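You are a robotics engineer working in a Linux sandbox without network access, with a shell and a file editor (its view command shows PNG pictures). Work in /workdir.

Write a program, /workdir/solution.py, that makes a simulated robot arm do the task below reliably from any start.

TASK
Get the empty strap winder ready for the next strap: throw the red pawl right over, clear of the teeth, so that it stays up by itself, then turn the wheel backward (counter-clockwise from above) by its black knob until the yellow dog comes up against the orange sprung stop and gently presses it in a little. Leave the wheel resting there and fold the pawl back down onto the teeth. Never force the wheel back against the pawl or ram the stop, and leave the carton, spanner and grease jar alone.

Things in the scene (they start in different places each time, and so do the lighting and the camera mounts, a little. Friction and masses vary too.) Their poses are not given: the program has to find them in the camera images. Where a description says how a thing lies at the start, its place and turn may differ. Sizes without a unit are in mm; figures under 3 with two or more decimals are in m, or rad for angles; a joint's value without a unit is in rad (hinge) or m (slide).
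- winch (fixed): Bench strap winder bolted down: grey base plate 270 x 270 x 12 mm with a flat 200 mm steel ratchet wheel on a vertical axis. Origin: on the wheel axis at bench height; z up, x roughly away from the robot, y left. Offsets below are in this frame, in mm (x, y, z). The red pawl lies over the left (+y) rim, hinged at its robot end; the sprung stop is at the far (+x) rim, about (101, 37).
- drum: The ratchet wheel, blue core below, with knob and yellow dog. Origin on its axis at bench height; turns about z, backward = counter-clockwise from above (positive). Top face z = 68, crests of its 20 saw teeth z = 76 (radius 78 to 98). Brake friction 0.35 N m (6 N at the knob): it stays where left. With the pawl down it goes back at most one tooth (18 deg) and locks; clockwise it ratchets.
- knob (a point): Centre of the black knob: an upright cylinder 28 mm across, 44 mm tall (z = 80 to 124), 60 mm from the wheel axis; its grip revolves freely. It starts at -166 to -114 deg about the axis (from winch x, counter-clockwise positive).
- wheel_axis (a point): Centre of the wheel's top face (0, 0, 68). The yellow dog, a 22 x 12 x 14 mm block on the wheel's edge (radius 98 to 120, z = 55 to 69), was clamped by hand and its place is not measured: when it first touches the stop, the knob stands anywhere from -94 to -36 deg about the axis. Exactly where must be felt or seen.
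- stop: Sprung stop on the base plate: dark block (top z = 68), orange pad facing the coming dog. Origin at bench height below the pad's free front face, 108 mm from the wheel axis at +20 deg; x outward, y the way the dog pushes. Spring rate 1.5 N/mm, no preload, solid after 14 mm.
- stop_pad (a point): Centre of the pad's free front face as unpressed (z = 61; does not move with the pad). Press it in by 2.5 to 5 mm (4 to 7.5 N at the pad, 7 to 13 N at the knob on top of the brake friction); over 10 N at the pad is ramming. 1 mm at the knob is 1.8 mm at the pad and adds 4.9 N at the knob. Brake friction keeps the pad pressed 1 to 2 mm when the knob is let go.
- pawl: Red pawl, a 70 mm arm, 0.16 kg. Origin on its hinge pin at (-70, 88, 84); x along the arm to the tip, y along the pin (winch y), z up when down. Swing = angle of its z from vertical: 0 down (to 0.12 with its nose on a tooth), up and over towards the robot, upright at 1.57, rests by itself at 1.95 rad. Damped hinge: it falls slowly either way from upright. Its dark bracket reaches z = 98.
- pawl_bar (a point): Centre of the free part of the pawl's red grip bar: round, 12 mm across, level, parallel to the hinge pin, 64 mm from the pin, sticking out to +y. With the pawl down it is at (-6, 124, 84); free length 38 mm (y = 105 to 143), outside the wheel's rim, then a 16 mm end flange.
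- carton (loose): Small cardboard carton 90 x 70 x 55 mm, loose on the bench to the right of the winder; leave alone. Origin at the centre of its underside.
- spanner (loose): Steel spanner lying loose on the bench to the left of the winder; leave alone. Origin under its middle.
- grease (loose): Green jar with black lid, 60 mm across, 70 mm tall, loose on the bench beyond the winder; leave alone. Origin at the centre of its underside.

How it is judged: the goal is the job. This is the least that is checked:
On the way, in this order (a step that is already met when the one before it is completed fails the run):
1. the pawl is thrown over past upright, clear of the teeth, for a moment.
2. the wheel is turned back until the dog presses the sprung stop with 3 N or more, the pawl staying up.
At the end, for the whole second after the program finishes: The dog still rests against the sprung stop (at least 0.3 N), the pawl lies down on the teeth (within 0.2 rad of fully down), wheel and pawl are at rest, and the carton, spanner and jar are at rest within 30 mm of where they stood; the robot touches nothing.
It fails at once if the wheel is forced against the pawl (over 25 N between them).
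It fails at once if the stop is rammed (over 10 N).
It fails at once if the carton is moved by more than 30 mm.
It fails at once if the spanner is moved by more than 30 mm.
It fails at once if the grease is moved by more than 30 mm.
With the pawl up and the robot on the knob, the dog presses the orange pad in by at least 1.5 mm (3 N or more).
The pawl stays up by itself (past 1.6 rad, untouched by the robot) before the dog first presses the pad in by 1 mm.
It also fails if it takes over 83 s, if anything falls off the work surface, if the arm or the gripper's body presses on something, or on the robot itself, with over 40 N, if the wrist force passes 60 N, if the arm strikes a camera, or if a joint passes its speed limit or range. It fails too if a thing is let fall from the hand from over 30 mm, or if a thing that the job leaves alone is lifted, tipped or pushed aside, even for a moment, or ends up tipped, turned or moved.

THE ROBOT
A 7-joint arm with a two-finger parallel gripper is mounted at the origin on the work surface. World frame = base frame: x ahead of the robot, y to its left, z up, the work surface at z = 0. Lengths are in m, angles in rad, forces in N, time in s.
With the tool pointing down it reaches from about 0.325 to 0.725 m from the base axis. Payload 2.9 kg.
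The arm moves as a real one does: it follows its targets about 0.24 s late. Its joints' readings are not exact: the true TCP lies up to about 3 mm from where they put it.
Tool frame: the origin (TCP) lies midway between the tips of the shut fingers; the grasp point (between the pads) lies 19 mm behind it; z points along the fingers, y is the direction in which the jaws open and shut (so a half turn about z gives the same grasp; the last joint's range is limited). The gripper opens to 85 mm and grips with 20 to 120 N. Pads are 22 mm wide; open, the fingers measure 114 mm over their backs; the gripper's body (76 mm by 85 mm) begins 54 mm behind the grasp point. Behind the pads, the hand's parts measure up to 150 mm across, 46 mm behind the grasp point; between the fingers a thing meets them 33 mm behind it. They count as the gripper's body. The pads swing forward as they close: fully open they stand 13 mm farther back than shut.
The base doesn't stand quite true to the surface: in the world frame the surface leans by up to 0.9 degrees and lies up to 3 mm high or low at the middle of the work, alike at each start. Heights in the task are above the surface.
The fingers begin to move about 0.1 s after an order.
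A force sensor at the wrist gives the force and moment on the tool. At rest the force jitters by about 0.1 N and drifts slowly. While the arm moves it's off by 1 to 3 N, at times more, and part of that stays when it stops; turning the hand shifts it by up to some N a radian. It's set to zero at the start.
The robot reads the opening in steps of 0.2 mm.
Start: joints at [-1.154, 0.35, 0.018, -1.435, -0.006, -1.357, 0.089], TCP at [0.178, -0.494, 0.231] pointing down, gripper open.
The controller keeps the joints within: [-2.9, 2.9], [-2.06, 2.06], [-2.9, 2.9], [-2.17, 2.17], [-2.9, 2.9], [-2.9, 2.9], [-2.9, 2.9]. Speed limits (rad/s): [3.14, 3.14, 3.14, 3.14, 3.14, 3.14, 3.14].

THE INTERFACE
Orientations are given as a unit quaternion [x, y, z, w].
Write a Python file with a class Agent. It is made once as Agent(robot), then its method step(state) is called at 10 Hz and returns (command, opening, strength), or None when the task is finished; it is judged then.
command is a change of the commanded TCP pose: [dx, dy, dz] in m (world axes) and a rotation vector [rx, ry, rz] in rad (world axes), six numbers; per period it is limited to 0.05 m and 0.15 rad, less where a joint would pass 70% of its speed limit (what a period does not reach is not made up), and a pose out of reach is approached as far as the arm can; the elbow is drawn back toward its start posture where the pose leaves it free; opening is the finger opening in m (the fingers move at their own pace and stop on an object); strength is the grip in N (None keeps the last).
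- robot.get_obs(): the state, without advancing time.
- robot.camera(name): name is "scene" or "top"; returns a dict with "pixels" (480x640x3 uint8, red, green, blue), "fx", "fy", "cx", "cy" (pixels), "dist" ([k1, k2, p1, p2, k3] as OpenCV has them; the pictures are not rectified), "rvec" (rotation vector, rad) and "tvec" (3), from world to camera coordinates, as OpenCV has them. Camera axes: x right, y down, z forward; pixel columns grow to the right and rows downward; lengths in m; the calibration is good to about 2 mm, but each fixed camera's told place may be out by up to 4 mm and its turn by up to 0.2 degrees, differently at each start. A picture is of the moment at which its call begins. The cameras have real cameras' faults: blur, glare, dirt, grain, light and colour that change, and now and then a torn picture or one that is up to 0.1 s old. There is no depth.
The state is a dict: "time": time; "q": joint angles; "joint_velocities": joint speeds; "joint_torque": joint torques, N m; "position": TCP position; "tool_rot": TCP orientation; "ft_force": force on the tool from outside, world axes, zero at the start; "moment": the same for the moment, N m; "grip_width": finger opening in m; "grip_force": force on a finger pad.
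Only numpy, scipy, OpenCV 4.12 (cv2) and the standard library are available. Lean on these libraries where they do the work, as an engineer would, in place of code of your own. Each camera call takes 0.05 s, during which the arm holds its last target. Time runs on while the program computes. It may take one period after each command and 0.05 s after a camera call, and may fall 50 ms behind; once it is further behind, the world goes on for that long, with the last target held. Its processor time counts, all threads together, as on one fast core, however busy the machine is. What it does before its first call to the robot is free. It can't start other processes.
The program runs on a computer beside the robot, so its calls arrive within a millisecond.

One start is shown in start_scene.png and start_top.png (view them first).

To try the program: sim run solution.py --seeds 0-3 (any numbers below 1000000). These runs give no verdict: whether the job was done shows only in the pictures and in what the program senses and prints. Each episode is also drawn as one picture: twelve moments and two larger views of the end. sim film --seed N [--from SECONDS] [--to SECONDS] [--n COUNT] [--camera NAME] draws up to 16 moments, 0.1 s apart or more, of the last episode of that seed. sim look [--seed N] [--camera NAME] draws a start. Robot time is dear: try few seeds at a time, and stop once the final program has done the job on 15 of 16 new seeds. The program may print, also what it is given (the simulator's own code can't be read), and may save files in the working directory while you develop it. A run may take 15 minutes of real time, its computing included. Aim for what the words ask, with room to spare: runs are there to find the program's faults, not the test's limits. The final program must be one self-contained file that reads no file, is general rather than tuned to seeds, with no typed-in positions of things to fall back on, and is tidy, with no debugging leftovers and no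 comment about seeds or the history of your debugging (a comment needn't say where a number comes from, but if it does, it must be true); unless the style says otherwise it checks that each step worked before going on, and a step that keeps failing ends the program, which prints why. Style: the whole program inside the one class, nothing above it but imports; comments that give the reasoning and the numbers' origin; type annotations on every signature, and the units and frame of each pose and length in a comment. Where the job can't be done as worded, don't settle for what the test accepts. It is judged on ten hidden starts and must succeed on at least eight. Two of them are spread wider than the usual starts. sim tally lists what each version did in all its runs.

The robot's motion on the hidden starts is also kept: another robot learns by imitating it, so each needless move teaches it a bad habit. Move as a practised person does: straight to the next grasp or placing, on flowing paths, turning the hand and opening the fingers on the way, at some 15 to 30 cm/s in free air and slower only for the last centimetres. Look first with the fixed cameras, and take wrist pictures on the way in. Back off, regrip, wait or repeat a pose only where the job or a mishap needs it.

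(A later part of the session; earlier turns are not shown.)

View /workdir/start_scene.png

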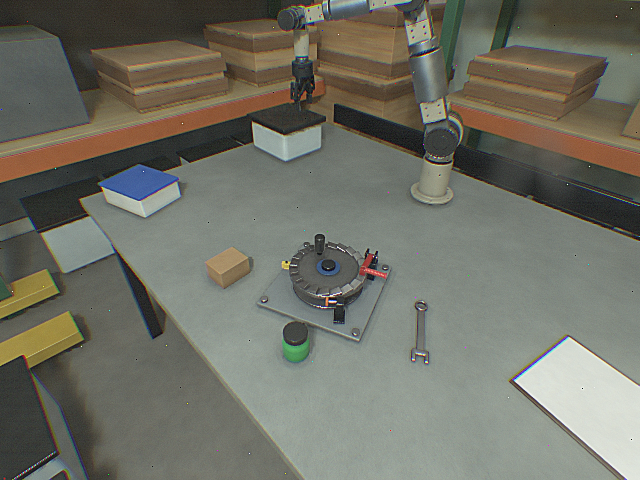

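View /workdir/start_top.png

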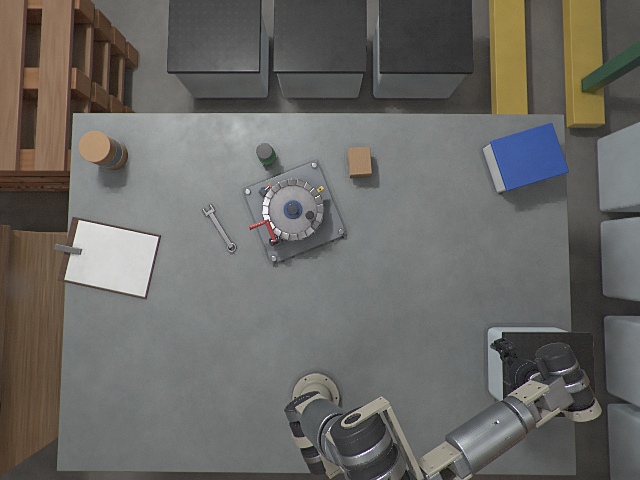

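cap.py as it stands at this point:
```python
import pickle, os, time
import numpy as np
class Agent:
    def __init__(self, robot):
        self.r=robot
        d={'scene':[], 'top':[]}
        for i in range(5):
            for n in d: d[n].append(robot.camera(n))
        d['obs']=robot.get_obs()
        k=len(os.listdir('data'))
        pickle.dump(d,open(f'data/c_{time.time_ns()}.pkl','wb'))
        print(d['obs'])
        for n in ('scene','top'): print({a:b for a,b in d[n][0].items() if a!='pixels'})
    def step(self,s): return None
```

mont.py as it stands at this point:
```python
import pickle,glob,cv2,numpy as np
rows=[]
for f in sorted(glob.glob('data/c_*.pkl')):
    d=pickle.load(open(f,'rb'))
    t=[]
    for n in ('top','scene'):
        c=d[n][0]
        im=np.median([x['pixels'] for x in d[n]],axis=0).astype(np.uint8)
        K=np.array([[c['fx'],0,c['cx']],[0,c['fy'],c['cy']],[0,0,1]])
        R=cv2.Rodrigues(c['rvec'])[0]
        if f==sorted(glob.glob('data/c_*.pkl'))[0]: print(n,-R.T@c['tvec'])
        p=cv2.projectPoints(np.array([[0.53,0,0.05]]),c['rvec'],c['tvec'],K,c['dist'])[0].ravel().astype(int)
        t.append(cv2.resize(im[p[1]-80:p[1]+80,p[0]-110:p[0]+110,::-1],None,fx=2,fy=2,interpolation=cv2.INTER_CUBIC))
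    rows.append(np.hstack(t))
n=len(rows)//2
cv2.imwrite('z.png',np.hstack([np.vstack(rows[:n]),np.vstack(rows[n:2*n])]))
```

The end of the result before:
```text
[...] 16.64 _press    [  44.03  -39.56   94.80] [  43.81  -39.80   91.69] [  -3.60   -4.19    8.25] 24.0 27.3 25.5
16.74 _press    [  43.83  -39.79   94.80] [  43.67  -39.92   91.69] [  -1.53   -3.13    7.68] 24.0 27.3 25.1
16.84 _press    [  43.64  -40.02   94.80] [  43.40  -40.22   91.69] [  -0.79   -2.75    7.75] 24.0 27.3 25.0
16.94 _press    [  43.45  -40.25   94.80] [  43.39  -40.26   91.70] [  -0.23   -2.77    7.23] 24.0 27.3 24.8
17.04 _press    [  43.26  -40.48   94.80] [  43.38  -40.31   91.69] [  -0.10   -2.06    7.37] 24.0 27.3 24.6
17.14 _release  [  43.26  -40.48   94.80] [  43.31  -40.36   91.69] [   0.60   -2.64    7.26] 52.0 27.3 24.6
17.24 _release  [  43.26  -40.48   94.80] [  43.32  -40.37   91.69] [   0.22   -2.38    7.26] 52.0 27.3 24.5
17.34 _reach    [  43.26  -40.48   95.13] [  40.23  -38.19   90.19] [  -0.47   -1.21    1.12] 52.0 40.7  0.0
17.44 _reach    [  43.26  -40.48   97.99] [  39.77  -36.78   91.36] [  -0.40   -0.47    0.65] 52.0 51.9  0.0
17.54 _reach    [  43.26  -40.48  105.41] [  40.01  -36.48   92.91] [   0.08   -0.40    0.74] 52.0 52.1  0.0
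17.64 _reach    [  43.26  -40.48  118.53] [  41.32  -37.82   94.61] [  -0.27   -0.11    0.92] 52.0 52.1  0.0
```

```bash
cd /workdir; mv data/r_* old; cat > inj.tail <<'E'

B2=Agent
class Agent(B2):
    n=0; thrown=0; folded=0
    def _survey(self,located):
        super()._survey(located); self.n+=1
        print('survey',self.state['time'],np.round(self.model,3))
        if self.n==1: self.model[:3]+=self._axes()@np.array(ERR)
    def _swing(self,a,b):
        if b>1 and SHORT and not self.thrown: self.thrown=1; b=1.3
        yield from super()._swing(a,b)
    def _bar_pose(self,a):
        p=super()._bar_pose(a)
        if MISSFOLD and a==self.SWING_UP and self.n==2: p[1]+=.04
        return p
E
mk(){ (cat solution.py; echo "$2"; cat dbg.tail inj.tail) > $1; }
mk i1.py "ERR=[0,0,0];SHORT=1;MISSFOLD=1"; mk i2.py "ERR=[.006,-.005,-.004];SHORT=0;MISSFOLD=0"; mk i3.py "ERR=[-.006,.006,.004];SHORT=0;MISSFOLD=0"
sim run i1.py --seeds 16 & sim run i2.py --seeds 17 & sim run i3.py --seeds 18 & wait;  python3 summ.py data/r_*.pkl
```

```bash
cd /workdir; sed -i '/print/d;s/range(5)/range(3)/' cap.py; sim run cap.py --seeds 200-223 | tail -1
cat > tvis2.py <<'E'
import pickle,glob,cv2,numpy as np,solution
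class Rb:
    def __init__(s,f): s.d=pickle.load(open(f,'rb')); s.i=0
    def camera(s,n): s.i+=1; return s.d[n][s.i%3]
class A(solution.Agent):
    def _scan(s,views,part,model,index,angles,reach=1):
        t=np.tile(model,(len(angles),1)); t[:,index]=angles
        sc=np.array([[s._match(v,part,x,reach)[0] for v in views] for x in t]); tot=sc.sum(1); k=tot.argmax()
        s.o+=f' {part} {sc[k].round(2)} 2nd {tot[np.abs(angles-angles[k])>.3].max():.2f}'; s.views=views
        return t[k]
T=[]
for f in sorted(glob.glob('data/c_*.pkl'))[12:]:
    a=A(Rb(f)); a.o=''; a._survey(False); m=a.model
    print(f'r {np.hypot(*m[:2]):.2f} z {m[2]*1e3:4.1f} yaw {np.degrees(m[3]):5.1f} knob {np.degrees(m[5]):.0f} end {np.degrees(m[5]-m[6]+a.DOG_TOUCH):.0f}',a.o,'pawl',[round(a._match(v,'pawl',m,2)[0],2) for v in a.views],np.round(np.r_[a.trim['top'],a.trim['scene']],1))
    row=[]
    for v in a.views:
        c=a._centre(v,'hub',m).astype(int)-[55,42]
        im=cv2.resize(v['pixels'][c[1]:c[1]+84,c[0]:c[0]+110,::-1],None,fx=3,fy=3,interpolation=cv2.INTER_CUBIC)
        for p in v['maps']:
            for s in a._solids(p,m)[0]: cv2.polylines(im,[cv2.convexHull(((a._project(v,s)-c+.5)*3-.5).round().astype(np.int32))],True,(0,255,0),1)
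        row.append(im)
    T.append(np.hstack(row))
cv2.imwrite('z2.png',np.vstack([np.hstack(T[i:i+3]) for i in range(0,24,3)]))
E
python3 tvis2.py
```

View /workdir/z2.png

```text
seed 18: ran (23.5 s, 0.3 s of it while the program computed)
  peaks (forces smoothed over 0.04 s; joint_speed as a share of its limit): {'wrist_N': 19.76, 'joint_speed': 0.31}
  printed:
    survey 0.0 [ 4.900e-01  2.500e-02 -1.000e-03 -2.940e-01  7.900e-02 -2.028e+00
     -5.300e-01]
    Done: the dog rests on the stop and the pawl is down.
    data/r_49_-17.pkl
seed 18 drawn, picture: /workdir/pics/film_31_18.png
1 run
seed 17: ran (25.5 s, 0.3 s of it while the program computed)
  peaks (forces smoothed over 0.04 s; joint_speed as a share of its limit): {'wrist_N': 20.29, 'joint_speed': 0.24}
  printed:
    survey 0.0 [ 0.613 -0.105  0.     0.233  0.07  -2.683 -1.387]
    Done: the dog rests on the stop and the pawl is down.
    data/r_62_13.pkl
seed 17 drawn, picture: /workdir/pics/film_30_17.png
1 run
seed 16: ran (47.33 s, 0.72 s of it while the program computed)
  peaks (forces smoothed over 0.04 s; joint_speed as a share of its limit): {'wrist_N': 20.52, 'joint_speed': 0.34}
  printed:
    survey 0.0 [ 5.560e-01  4.500e-02 -2.000e-03 -7.100e-02  8.900e-02 -2.348e+00
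     -1.391e+00]
    Attempt 1 failed: the pawl did not stay up.
    survey 13.2917 [ 5.560e-01  4.500e-02 -1.000e-03 -7.200e-02  7.800e-02 -2.341e+00
     -1.390e+00]
    Attempt 2 failed: the fingers closed to 8 mm on a thing 12 mm wide.
    survey 37.8417 [ 0.555  0.044 -0.003 -0.083  1.96  -0.6    0.312]
    Done: the dog rests on the stop and the pawl is down.
    data/r_56_-4.pkl
seed 16 drawn, picture: /workdir/pics/film_32_16.png
1 run
data/r_49_-17.pkl r 0.487 swing0 0.08 dx 5.7 T 21.6 pics 4 qmax [1.15, 0.52, 0.34, 1.86, 0.15, 1.36, 2.36]
   throw _grip     0.5s Fmax  9.2 end [ -2.6 121.3  69.1] F [ 9.   2.  -0.3] w 16.2
   throw _swing    2.4s Fmax 12.6 end [-79.8 121.4 127.4] F [ 2.6 -0.7  4.3] w 11.2
   throw _release  0.2s Fmax  4.9 end [-83.2 121.4 126.1] F [3.  0.6 3.8] w 11.2
   turn_ _press    4.7s Fmax 19.0 end [ 28.8 -55.2  91.1] F [-1.3 -2.   5.1] w 27.3
        pred 49.4 onset-pred 0.2 v@onset 7.8 fric 6.3 spring 9.4 N, pad 4.0 mm, startpeak 9.4
   turn_ _release  0.2s Fmax  5.4 end [ 28.7 -55.3  91.1] F [-0.9 -1.8  5.1] w 27.3 push 1.5 padleft 2.5
   fold_ _swing    2.3s Fmax 16.1 end [ -5.7 121.7  83.1] F [0.8 1.4 5.5] w 11.2
   fold_ _release  0.2s Fmax  5.6 end [ -4.  121.8  78.7] F [0.8 1.1 4.8] w 11.2
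   end: swing -0.08; dog past nominal touch -6.0 mm (score 0.92)
data/r_56_-4.pkl r 0.558 swing0 0.09 dx -0.7 T 45.5 pics 12 qmax [1.15, 0.65, 0.34, 1.85, 0.17, 1.36, 2.18]
   throw _swing    1.9s Fmax  7.8 end [-45.  122.  125.9] F [4.8 0.6 1.5] w 11.2
   throw _release  0.2s Fmax  7.2 end [-47.4 122.  126.9] F [5.9 1.  3.5] w 11.2
   withd _release  0.1s Fmax  0.7 end [-39.7 -44.2  94.6] F [-0.4 -0.1  0.5] w 52.1
   throw _swing    2.4s Fmax  8.8 end [-82.9 121.7 127.8] F [ 2.6 -0.4  4.2] w 11.2
   throw _release  0.2s Fmax  5.2 end [-85.8 121.8 126.8] F [ 2.7 -0.4  4.1] w 11.2
   turn_ _press    7.2s Fmax 20.5 end [ 50.1 -35.7  92. ] F [-1.6 -1.4  7.5] w 27.3
        pred 101.1 onset-pred 0.4 v@onset 6.1 fric 6.4 spring 9.2 N, pad 3.6 mm, startpeak 10.4
   turn_ _release  0.2s Fmax  7.5 end [ 50.  -35.9  92. ] F [-1.  -0.9  7.3] w 27.3 push 1.3 padleft 2.7
   withd _release  0.1s Fmax  0.6 end [-93.7 161.9 122.1] F [-0.4 -0.4 -0.3] w 8.0
   fold_ _swing    2.3s Fmax 13.3 end [ -8.2 121.7  80.8] F [-2.6  3.2  3.7] w 11.2
   fold_ _release  0.2s Fmax  5.5 end [ -6.8 121.7  76.4] F [-3.1  2.5  3.7] w 11.2
   end: swing 0.08; dog past nominal touch -0.4 mm (score 0.83)
data/r_62_13.pkl r 0.629 swing0 0.07 dx -6.5 T 23.6 pics 4 qmax [1.15, 0.8, 0.27, 1.72, 0.14, 1.38, 1.54]
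   throw _grip     0.5s Fmax 12.8 end [-10.4 121.7  67.4] F [-10.    2.3   7.6] w 16.2
   throw _swing    2.4s Fmax 19.8 end [-92.7 121.9 127.8] F [ 3.3 -0.4  3.3] w 11.3
   throw _release  0.2s Fmax  3.6 end [-95.7 121.9 127.2] F [2.9 0.2 2.2] w 11.3
   turn_ _press    7.1s Fmax 18.9 end [ 26.9 -50.9  91.7] F [-3.3  0.6  9.8] w 27.5
        pred 100.8 onset-pred -1.3 v@onset 5.3 fric 6.4 spring 9.2 N, pad 3.7 mm, startpeak 9.6
   turn_ _release  0.2s Fmax 10.2 end [ 26.3 -51.3  91.7] F [-2.3  1.1  9.2] w 27.5 push 1.4 padleft 2.4
   fold_ _swing    2.3s Fmax 12.0 end [-16.2 122.9  83.4] F [-2.4  0.5  3.4] w 11.2
   fold_ _release  0.2s Fmax  4.1 end [-14.8 122.9  79. ] F [-2.   0.3  3.6] w 11.2
   end: swing 0.22; dog past nominal touch 7.2 mm (score 0.87)
```

```text
24 run
r 0.53 z  0.2 yaw  -4.0 knob -131 end -67  knob [0.69 0.72] 2nd 0.40 dog [0.9  0.75] 2nd 0.16 pawl [0.93, 0.79] [-0.2 -0.3  0.  -0. ]
r 0.59 z  0.7 yaw   6.0 knob -150 end -86  knob [0.71 0.82] 2nd 0.39 dog [0.88 0.81] 2nd 0.23 pawl [0.97, 0.75] [-1.7  0.6 -1.3  0.3]
r 0.59 z  0.3 yaw   5.1 knob -150 end -61  knob [0.66 0.63] 2nd 0.33 dog [0.81 0.7 ] 2nd 0.25 pawl [0.93, 0.85] [ 0.1 -0.2  0.2  0.3]
r 0.55 z -0.7 yaw -28.0 knob -137 end -68  knob [0.69 0.72] 2nd 0.41 dog [0.9  0.78] 2nd 0.35 pawl [0.93, 0.78] [-0.1  0.1 -0.1  0.5]
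r 0.60 z  0.5 yaw -14.6 knob -167 end -49  knob [0.52 0.71] 2nd 0.23 dog [0.89 0.77] 2nd 0.12 pawl [0.77, 0.89] [ 0.2 -0.4  0.1  0. ]
r 0.55 z  0.4 yaw -15.3 knob -120 end -43  knob [0.71 0.74] 2nd 0.45 dog [0.9  0.59] 2nd 0.19 pawl [0.96, 0.79] [-0.3 -0.6  0.3 -0.1]
r 0.56 z  0.4 yaw   4.3 knob -125 end -65  knob [0.77 0.83] 2nd 0.54 dog [0.89 0.8 ] 2nd 0.28 pawl [0.93, 0.86] [-0.7 -0.4  0.  -0.2]
r 0.61 z  2.5 yaw  -5.1 knob -145 end -45  knob [0.73 0.75] 2nd 0.40 dog [0.9 0.8] 2nd 0.49 pawl [0.95, 0.88] [-1.  -0.2 -0.1 -0.4]
r 0.49 z  0.2 yaw  -2.4 knob -159 end -80  knob [0.87 0.72] 2nd 0.60 dog [0.9  0.91] 2nd 0.27 pawl [0.9, 0.81] [ 0.4 -0.5  0.5  0.5]
r 0.56 z -1.8 yaw   0.7 knob -118 end -81  knob [0.65 0.69] 2nd 0.49 dog [0.89 0.38] 2nd 0.35 pawl [0.95, 0.84] [ 0.1 -0.1  0.3  0.4]
r 0.58 z -0.0 yaw   4.1 knob -149 end -94  knob [0.69 0.78] 2nd 0.26 dog [0.79 0.76] 2nd 0.32 pawl [0.94, 0.87] [-0.6  0.  -0.2  0.1]
r 0.53 z -1.8 yaw   0.8 knob -166 end -70  knob [0.68 0.78] 2nd 0.48 dog [0.9  0.86] 2nd 0.18 pawl [0.92, 0.86] [ 1.1 -0.4  0.7  0.8]
r 0.59 z  0.9 yaw  -9.2 knob -156 end -44  knob [0.63 0.7 ] 2nd 0.63 dog [0.91 0.65] 2nd 0.19 pawl [0.93, 0.88] [ 0.2 -0.7  0.7 -0.2]
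r 0.54 z  0.1 yaw  26.9 knob -146 end -85  knob [0.67 0.74] 2nd 0.48 dog [0.88 0.77] 2nd 0.12 pawl [0.92, 0.91] [-0.3  1.  -1.2  0.4]
r 0.52 z -0.8 yaw   7.5 knob -139 end -41  knob [0.74 0.67] 2nd 0.41 dog [0.86 0.79] 2nd 0.31 pawl [0.96, 0.92] [ 0.2 -0.   0.4  1.5]
r 0.63 z -1.1 yaw  27.7 knob -142 end -84  knob [0.66 0.75] 2nd 0.34 dog [0.85 0.69] 2nd 0.07 pawl [0.96, 0.89] [-0.3  0.6 -0.6  0.6]
r 0.54 z  1.5 yaw   4.3 knob -130 end -91  knob [0.68 0.76] 2nd 0.50 dog [0.82 0.79] 2nd 0.41 pawl [0.93, 0.9] [-1.   0.4 -0.9 -0.4]
r 0.61 z -1.9 yaw -13.9 knob -149 end -89  knob [0.62 0.74] 2nd 0.28 dog [0.9  0.52] 2nd 0.41 pawl [0.95, 0.79] [-0.2  0.3 -0.2  0.3]
r 0.54 z -0.6 yaw  22.2 knob -154 end -83  knob [0.71 0.7 ] 2nd 0.53 dog [0.88 0.77] 2nd 0.24 pawl [0.93, 0.76] [-0.1 -0.2  0.1  0.5]
r 0.55 z  1.1 yaw   1.7 knob -157 end -51  knob [0.75 0.82] 2nd 0.59 dog [0.87 0.83] 2nd 0.47 pawl [0.94, 0.91] [ 1.3 -0.7  0.5  0.3]
r 0.55 z  0.6 yaw  23.3 knob -150 end -81  knob [0.75 0.74] 2nd 0.36 dog [0.9  0.73] 2nd 0.14 pawl [0.96, 0.84] [-0.9 -0.  -0.2 -0.1]
r 0.54 z -0.0 yaw  26.7 knob -148 end -86  knob [0.71 0.64] 2nd 0.40 dog [0.91 0.88] 2nd 0.25 pawl [0.95, 0.92] [-0.9  0.7 -1.2  0.2]
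r 0.60 z -0.2 yaw   3.5 knob -120 end -42  knob [0.76 0.65] 2nd 0.47 dog [0.88 0.85] 2nd 0.32 pawl [0.93, 0.88] [-0.3  0.5 -0.3  0.4]
r 0.55 z  0.9 yaw -30.7 knob -130 end -48  knob [0.72 0.69] 2nd 0.49 dog [0.87 0.64] 2nd 0.45 pawl [0.92, 0.84] [-0.7  0.1 -0.3  0. ]
```

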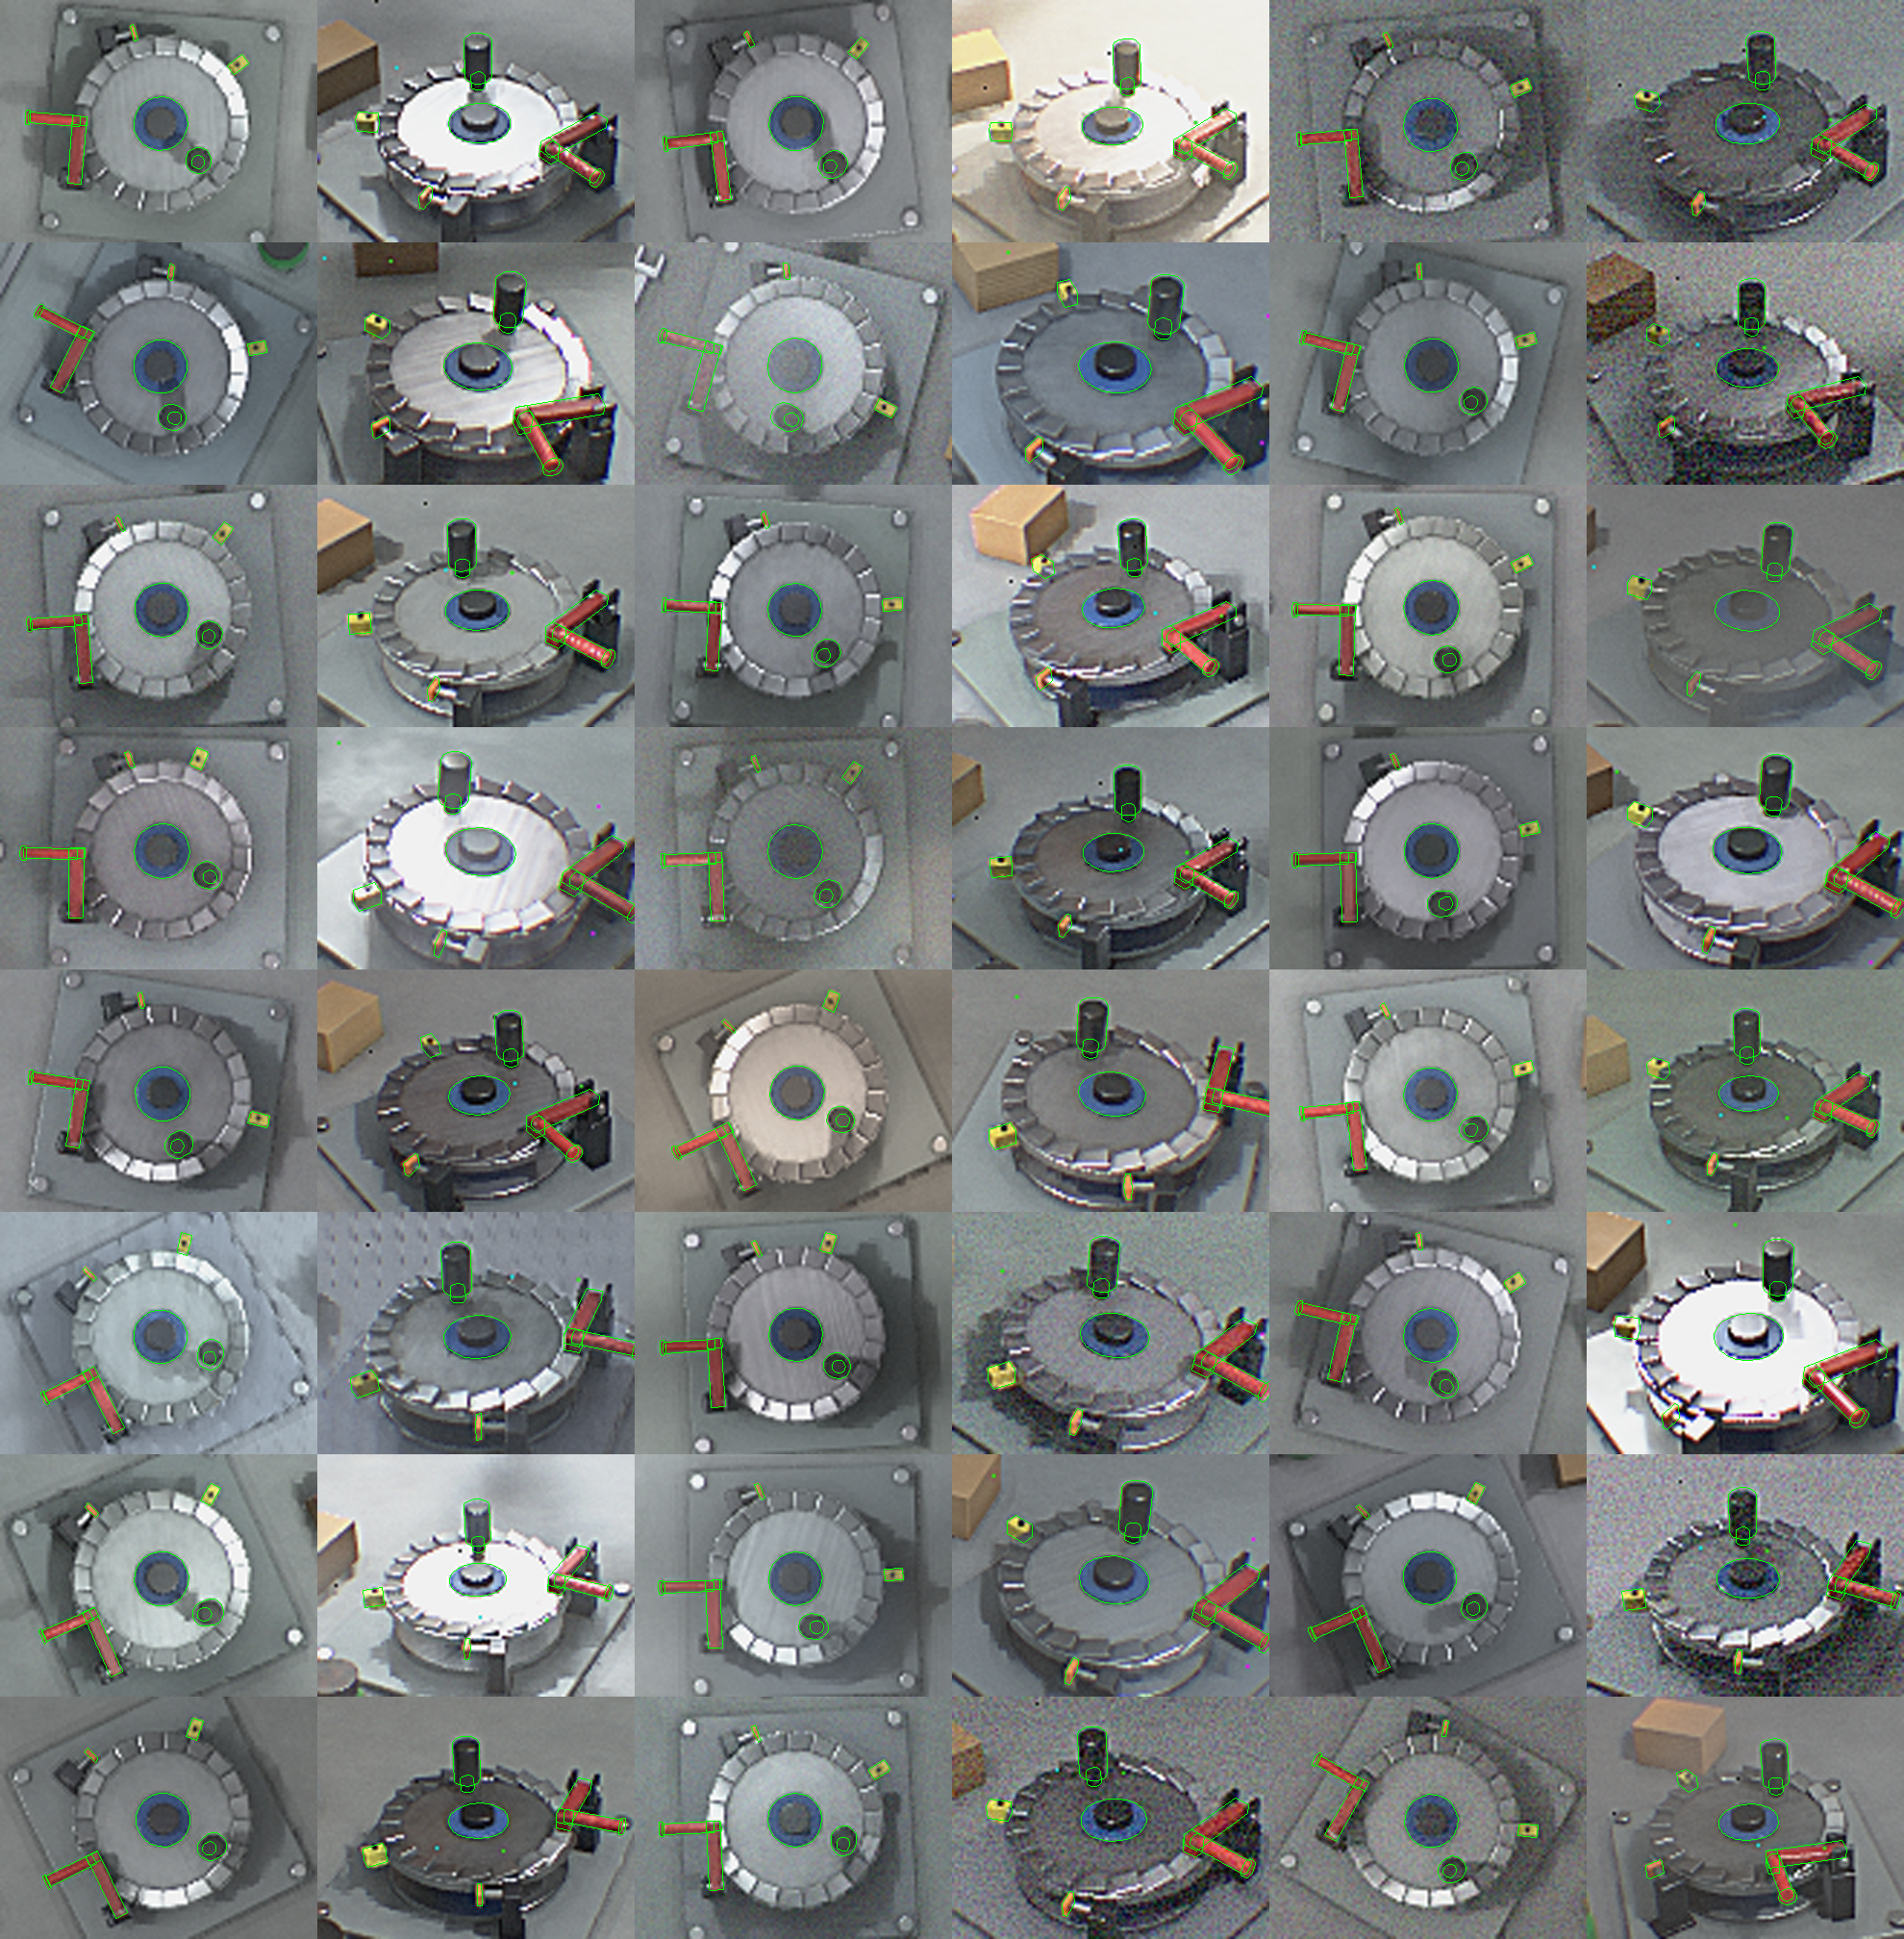

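```bash
cd /workdir; mv data/r_* old; cat > reach.py <<'E'
import numpy as np
class Agent:
    def __init__(s,r): s.g=s.run(); s.t=np.array([0.178,-0.494,0.231])
    def step(s,st): s.s=st; return next(s.g,None)
    def go(s,r,z,n,b=-.9):
        p=np.array([r*np.cos(b),r*np.sin(b),z]); d=(p-s.t)/n; s.t=p
        for i in range(n+6): yield np.r_[d*(i<n),0,0,0],.04,20
        P=s.s['position']; print(r,z,'->',np.hypot(*P[:2]).round(3),P[2].round(3),s.s['q'].round(2),s.s['tool_rot'].round(3))
    def run(s):
        for a in ((.36,.19,12),(.34,.123,5),(.32,.123,3),(.30,.123,3),(.28,.123,3),(.36,.19,6),(.70,.19,16),(.73,.19,3),(.76,.19,3),(.70,.19,4)): yield from s.go(*a)
E
sim run reach.py --seeds 1
```

```text
seed 1: ran (13.1 s)
  peaks (forces smoothed over 0.04 s; joint_speed as a share of its limit): {'wrist_N': 1.9, 'joint_speed': 0.4}
  printed:
    0.36 0.19 -> 0.36 0.19 [-0.8   0.    0.02 -1.97 -0.   -1.18  0.45] [ 0.818 -0.575 -0.     0.   ]
    0.34 0.123 -> 0.34 0.124 [-0.73  0.05 -0.04 -2.12  0.   -0.98  0.45] [ 0.818 -0.575  0.     0.   ]
    0.32 0.123 -> 0.32 0.123 [-0.65  0.01 -0.11 -2.15  0.   -0.98  0.46] [ 0.818 -0.575 -0.    -0.   ]
    0.3 0.123 -> 0.3 0.123 [-0.4  -0.   -0.34 -2.17 -0.   -0.98  0.49] [ 0.818 -0.575  0.    -0.   ]
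    0.28 0.123 -> 0.281 0.123 [ 0.06 -0.01 -0.74 -2.17 -0.01 -0.98  0.55] [ 0.818 -0.575  0.001 -0.   ]
    0.36 0.19 -> 0.359 0.188 [-0.15  0.14 -0.65 -1.87  0.09 -1.17  0.39] [ 0.818 -0.575 -0.002 -0.001]
    0.7 0.19 -> 0.699 0.191 [-0.81  0.85 -0.08 -0.75  0.06 -1.55  0.36] [ 0.819 -0.574  0.    -0.   ]
    0.73 0.19 -> 0.73 0.19 [-0.85  0.94  0.04 -0.56 -0.03 -1.64  0.4 ] [ 0.818 -0.575  0.     0.   ]
    0.76 0.19 -> 0.76 0.191 [-0.86  1.11  0.19 -0.21 -0.17 -1.82  0.4 ] [ 0.818 -0.575  0.     0.   ]
    0.7 0.19 -> 0.701 0.189 [-0.87  0.82  0.09 -0.78 -0.07 -1.55  0.42] [ 0.818 -0.575 -0.002  0.001]
seed 1 drawn, picture: /workdir/pics/film_57_1.png
1 run
```

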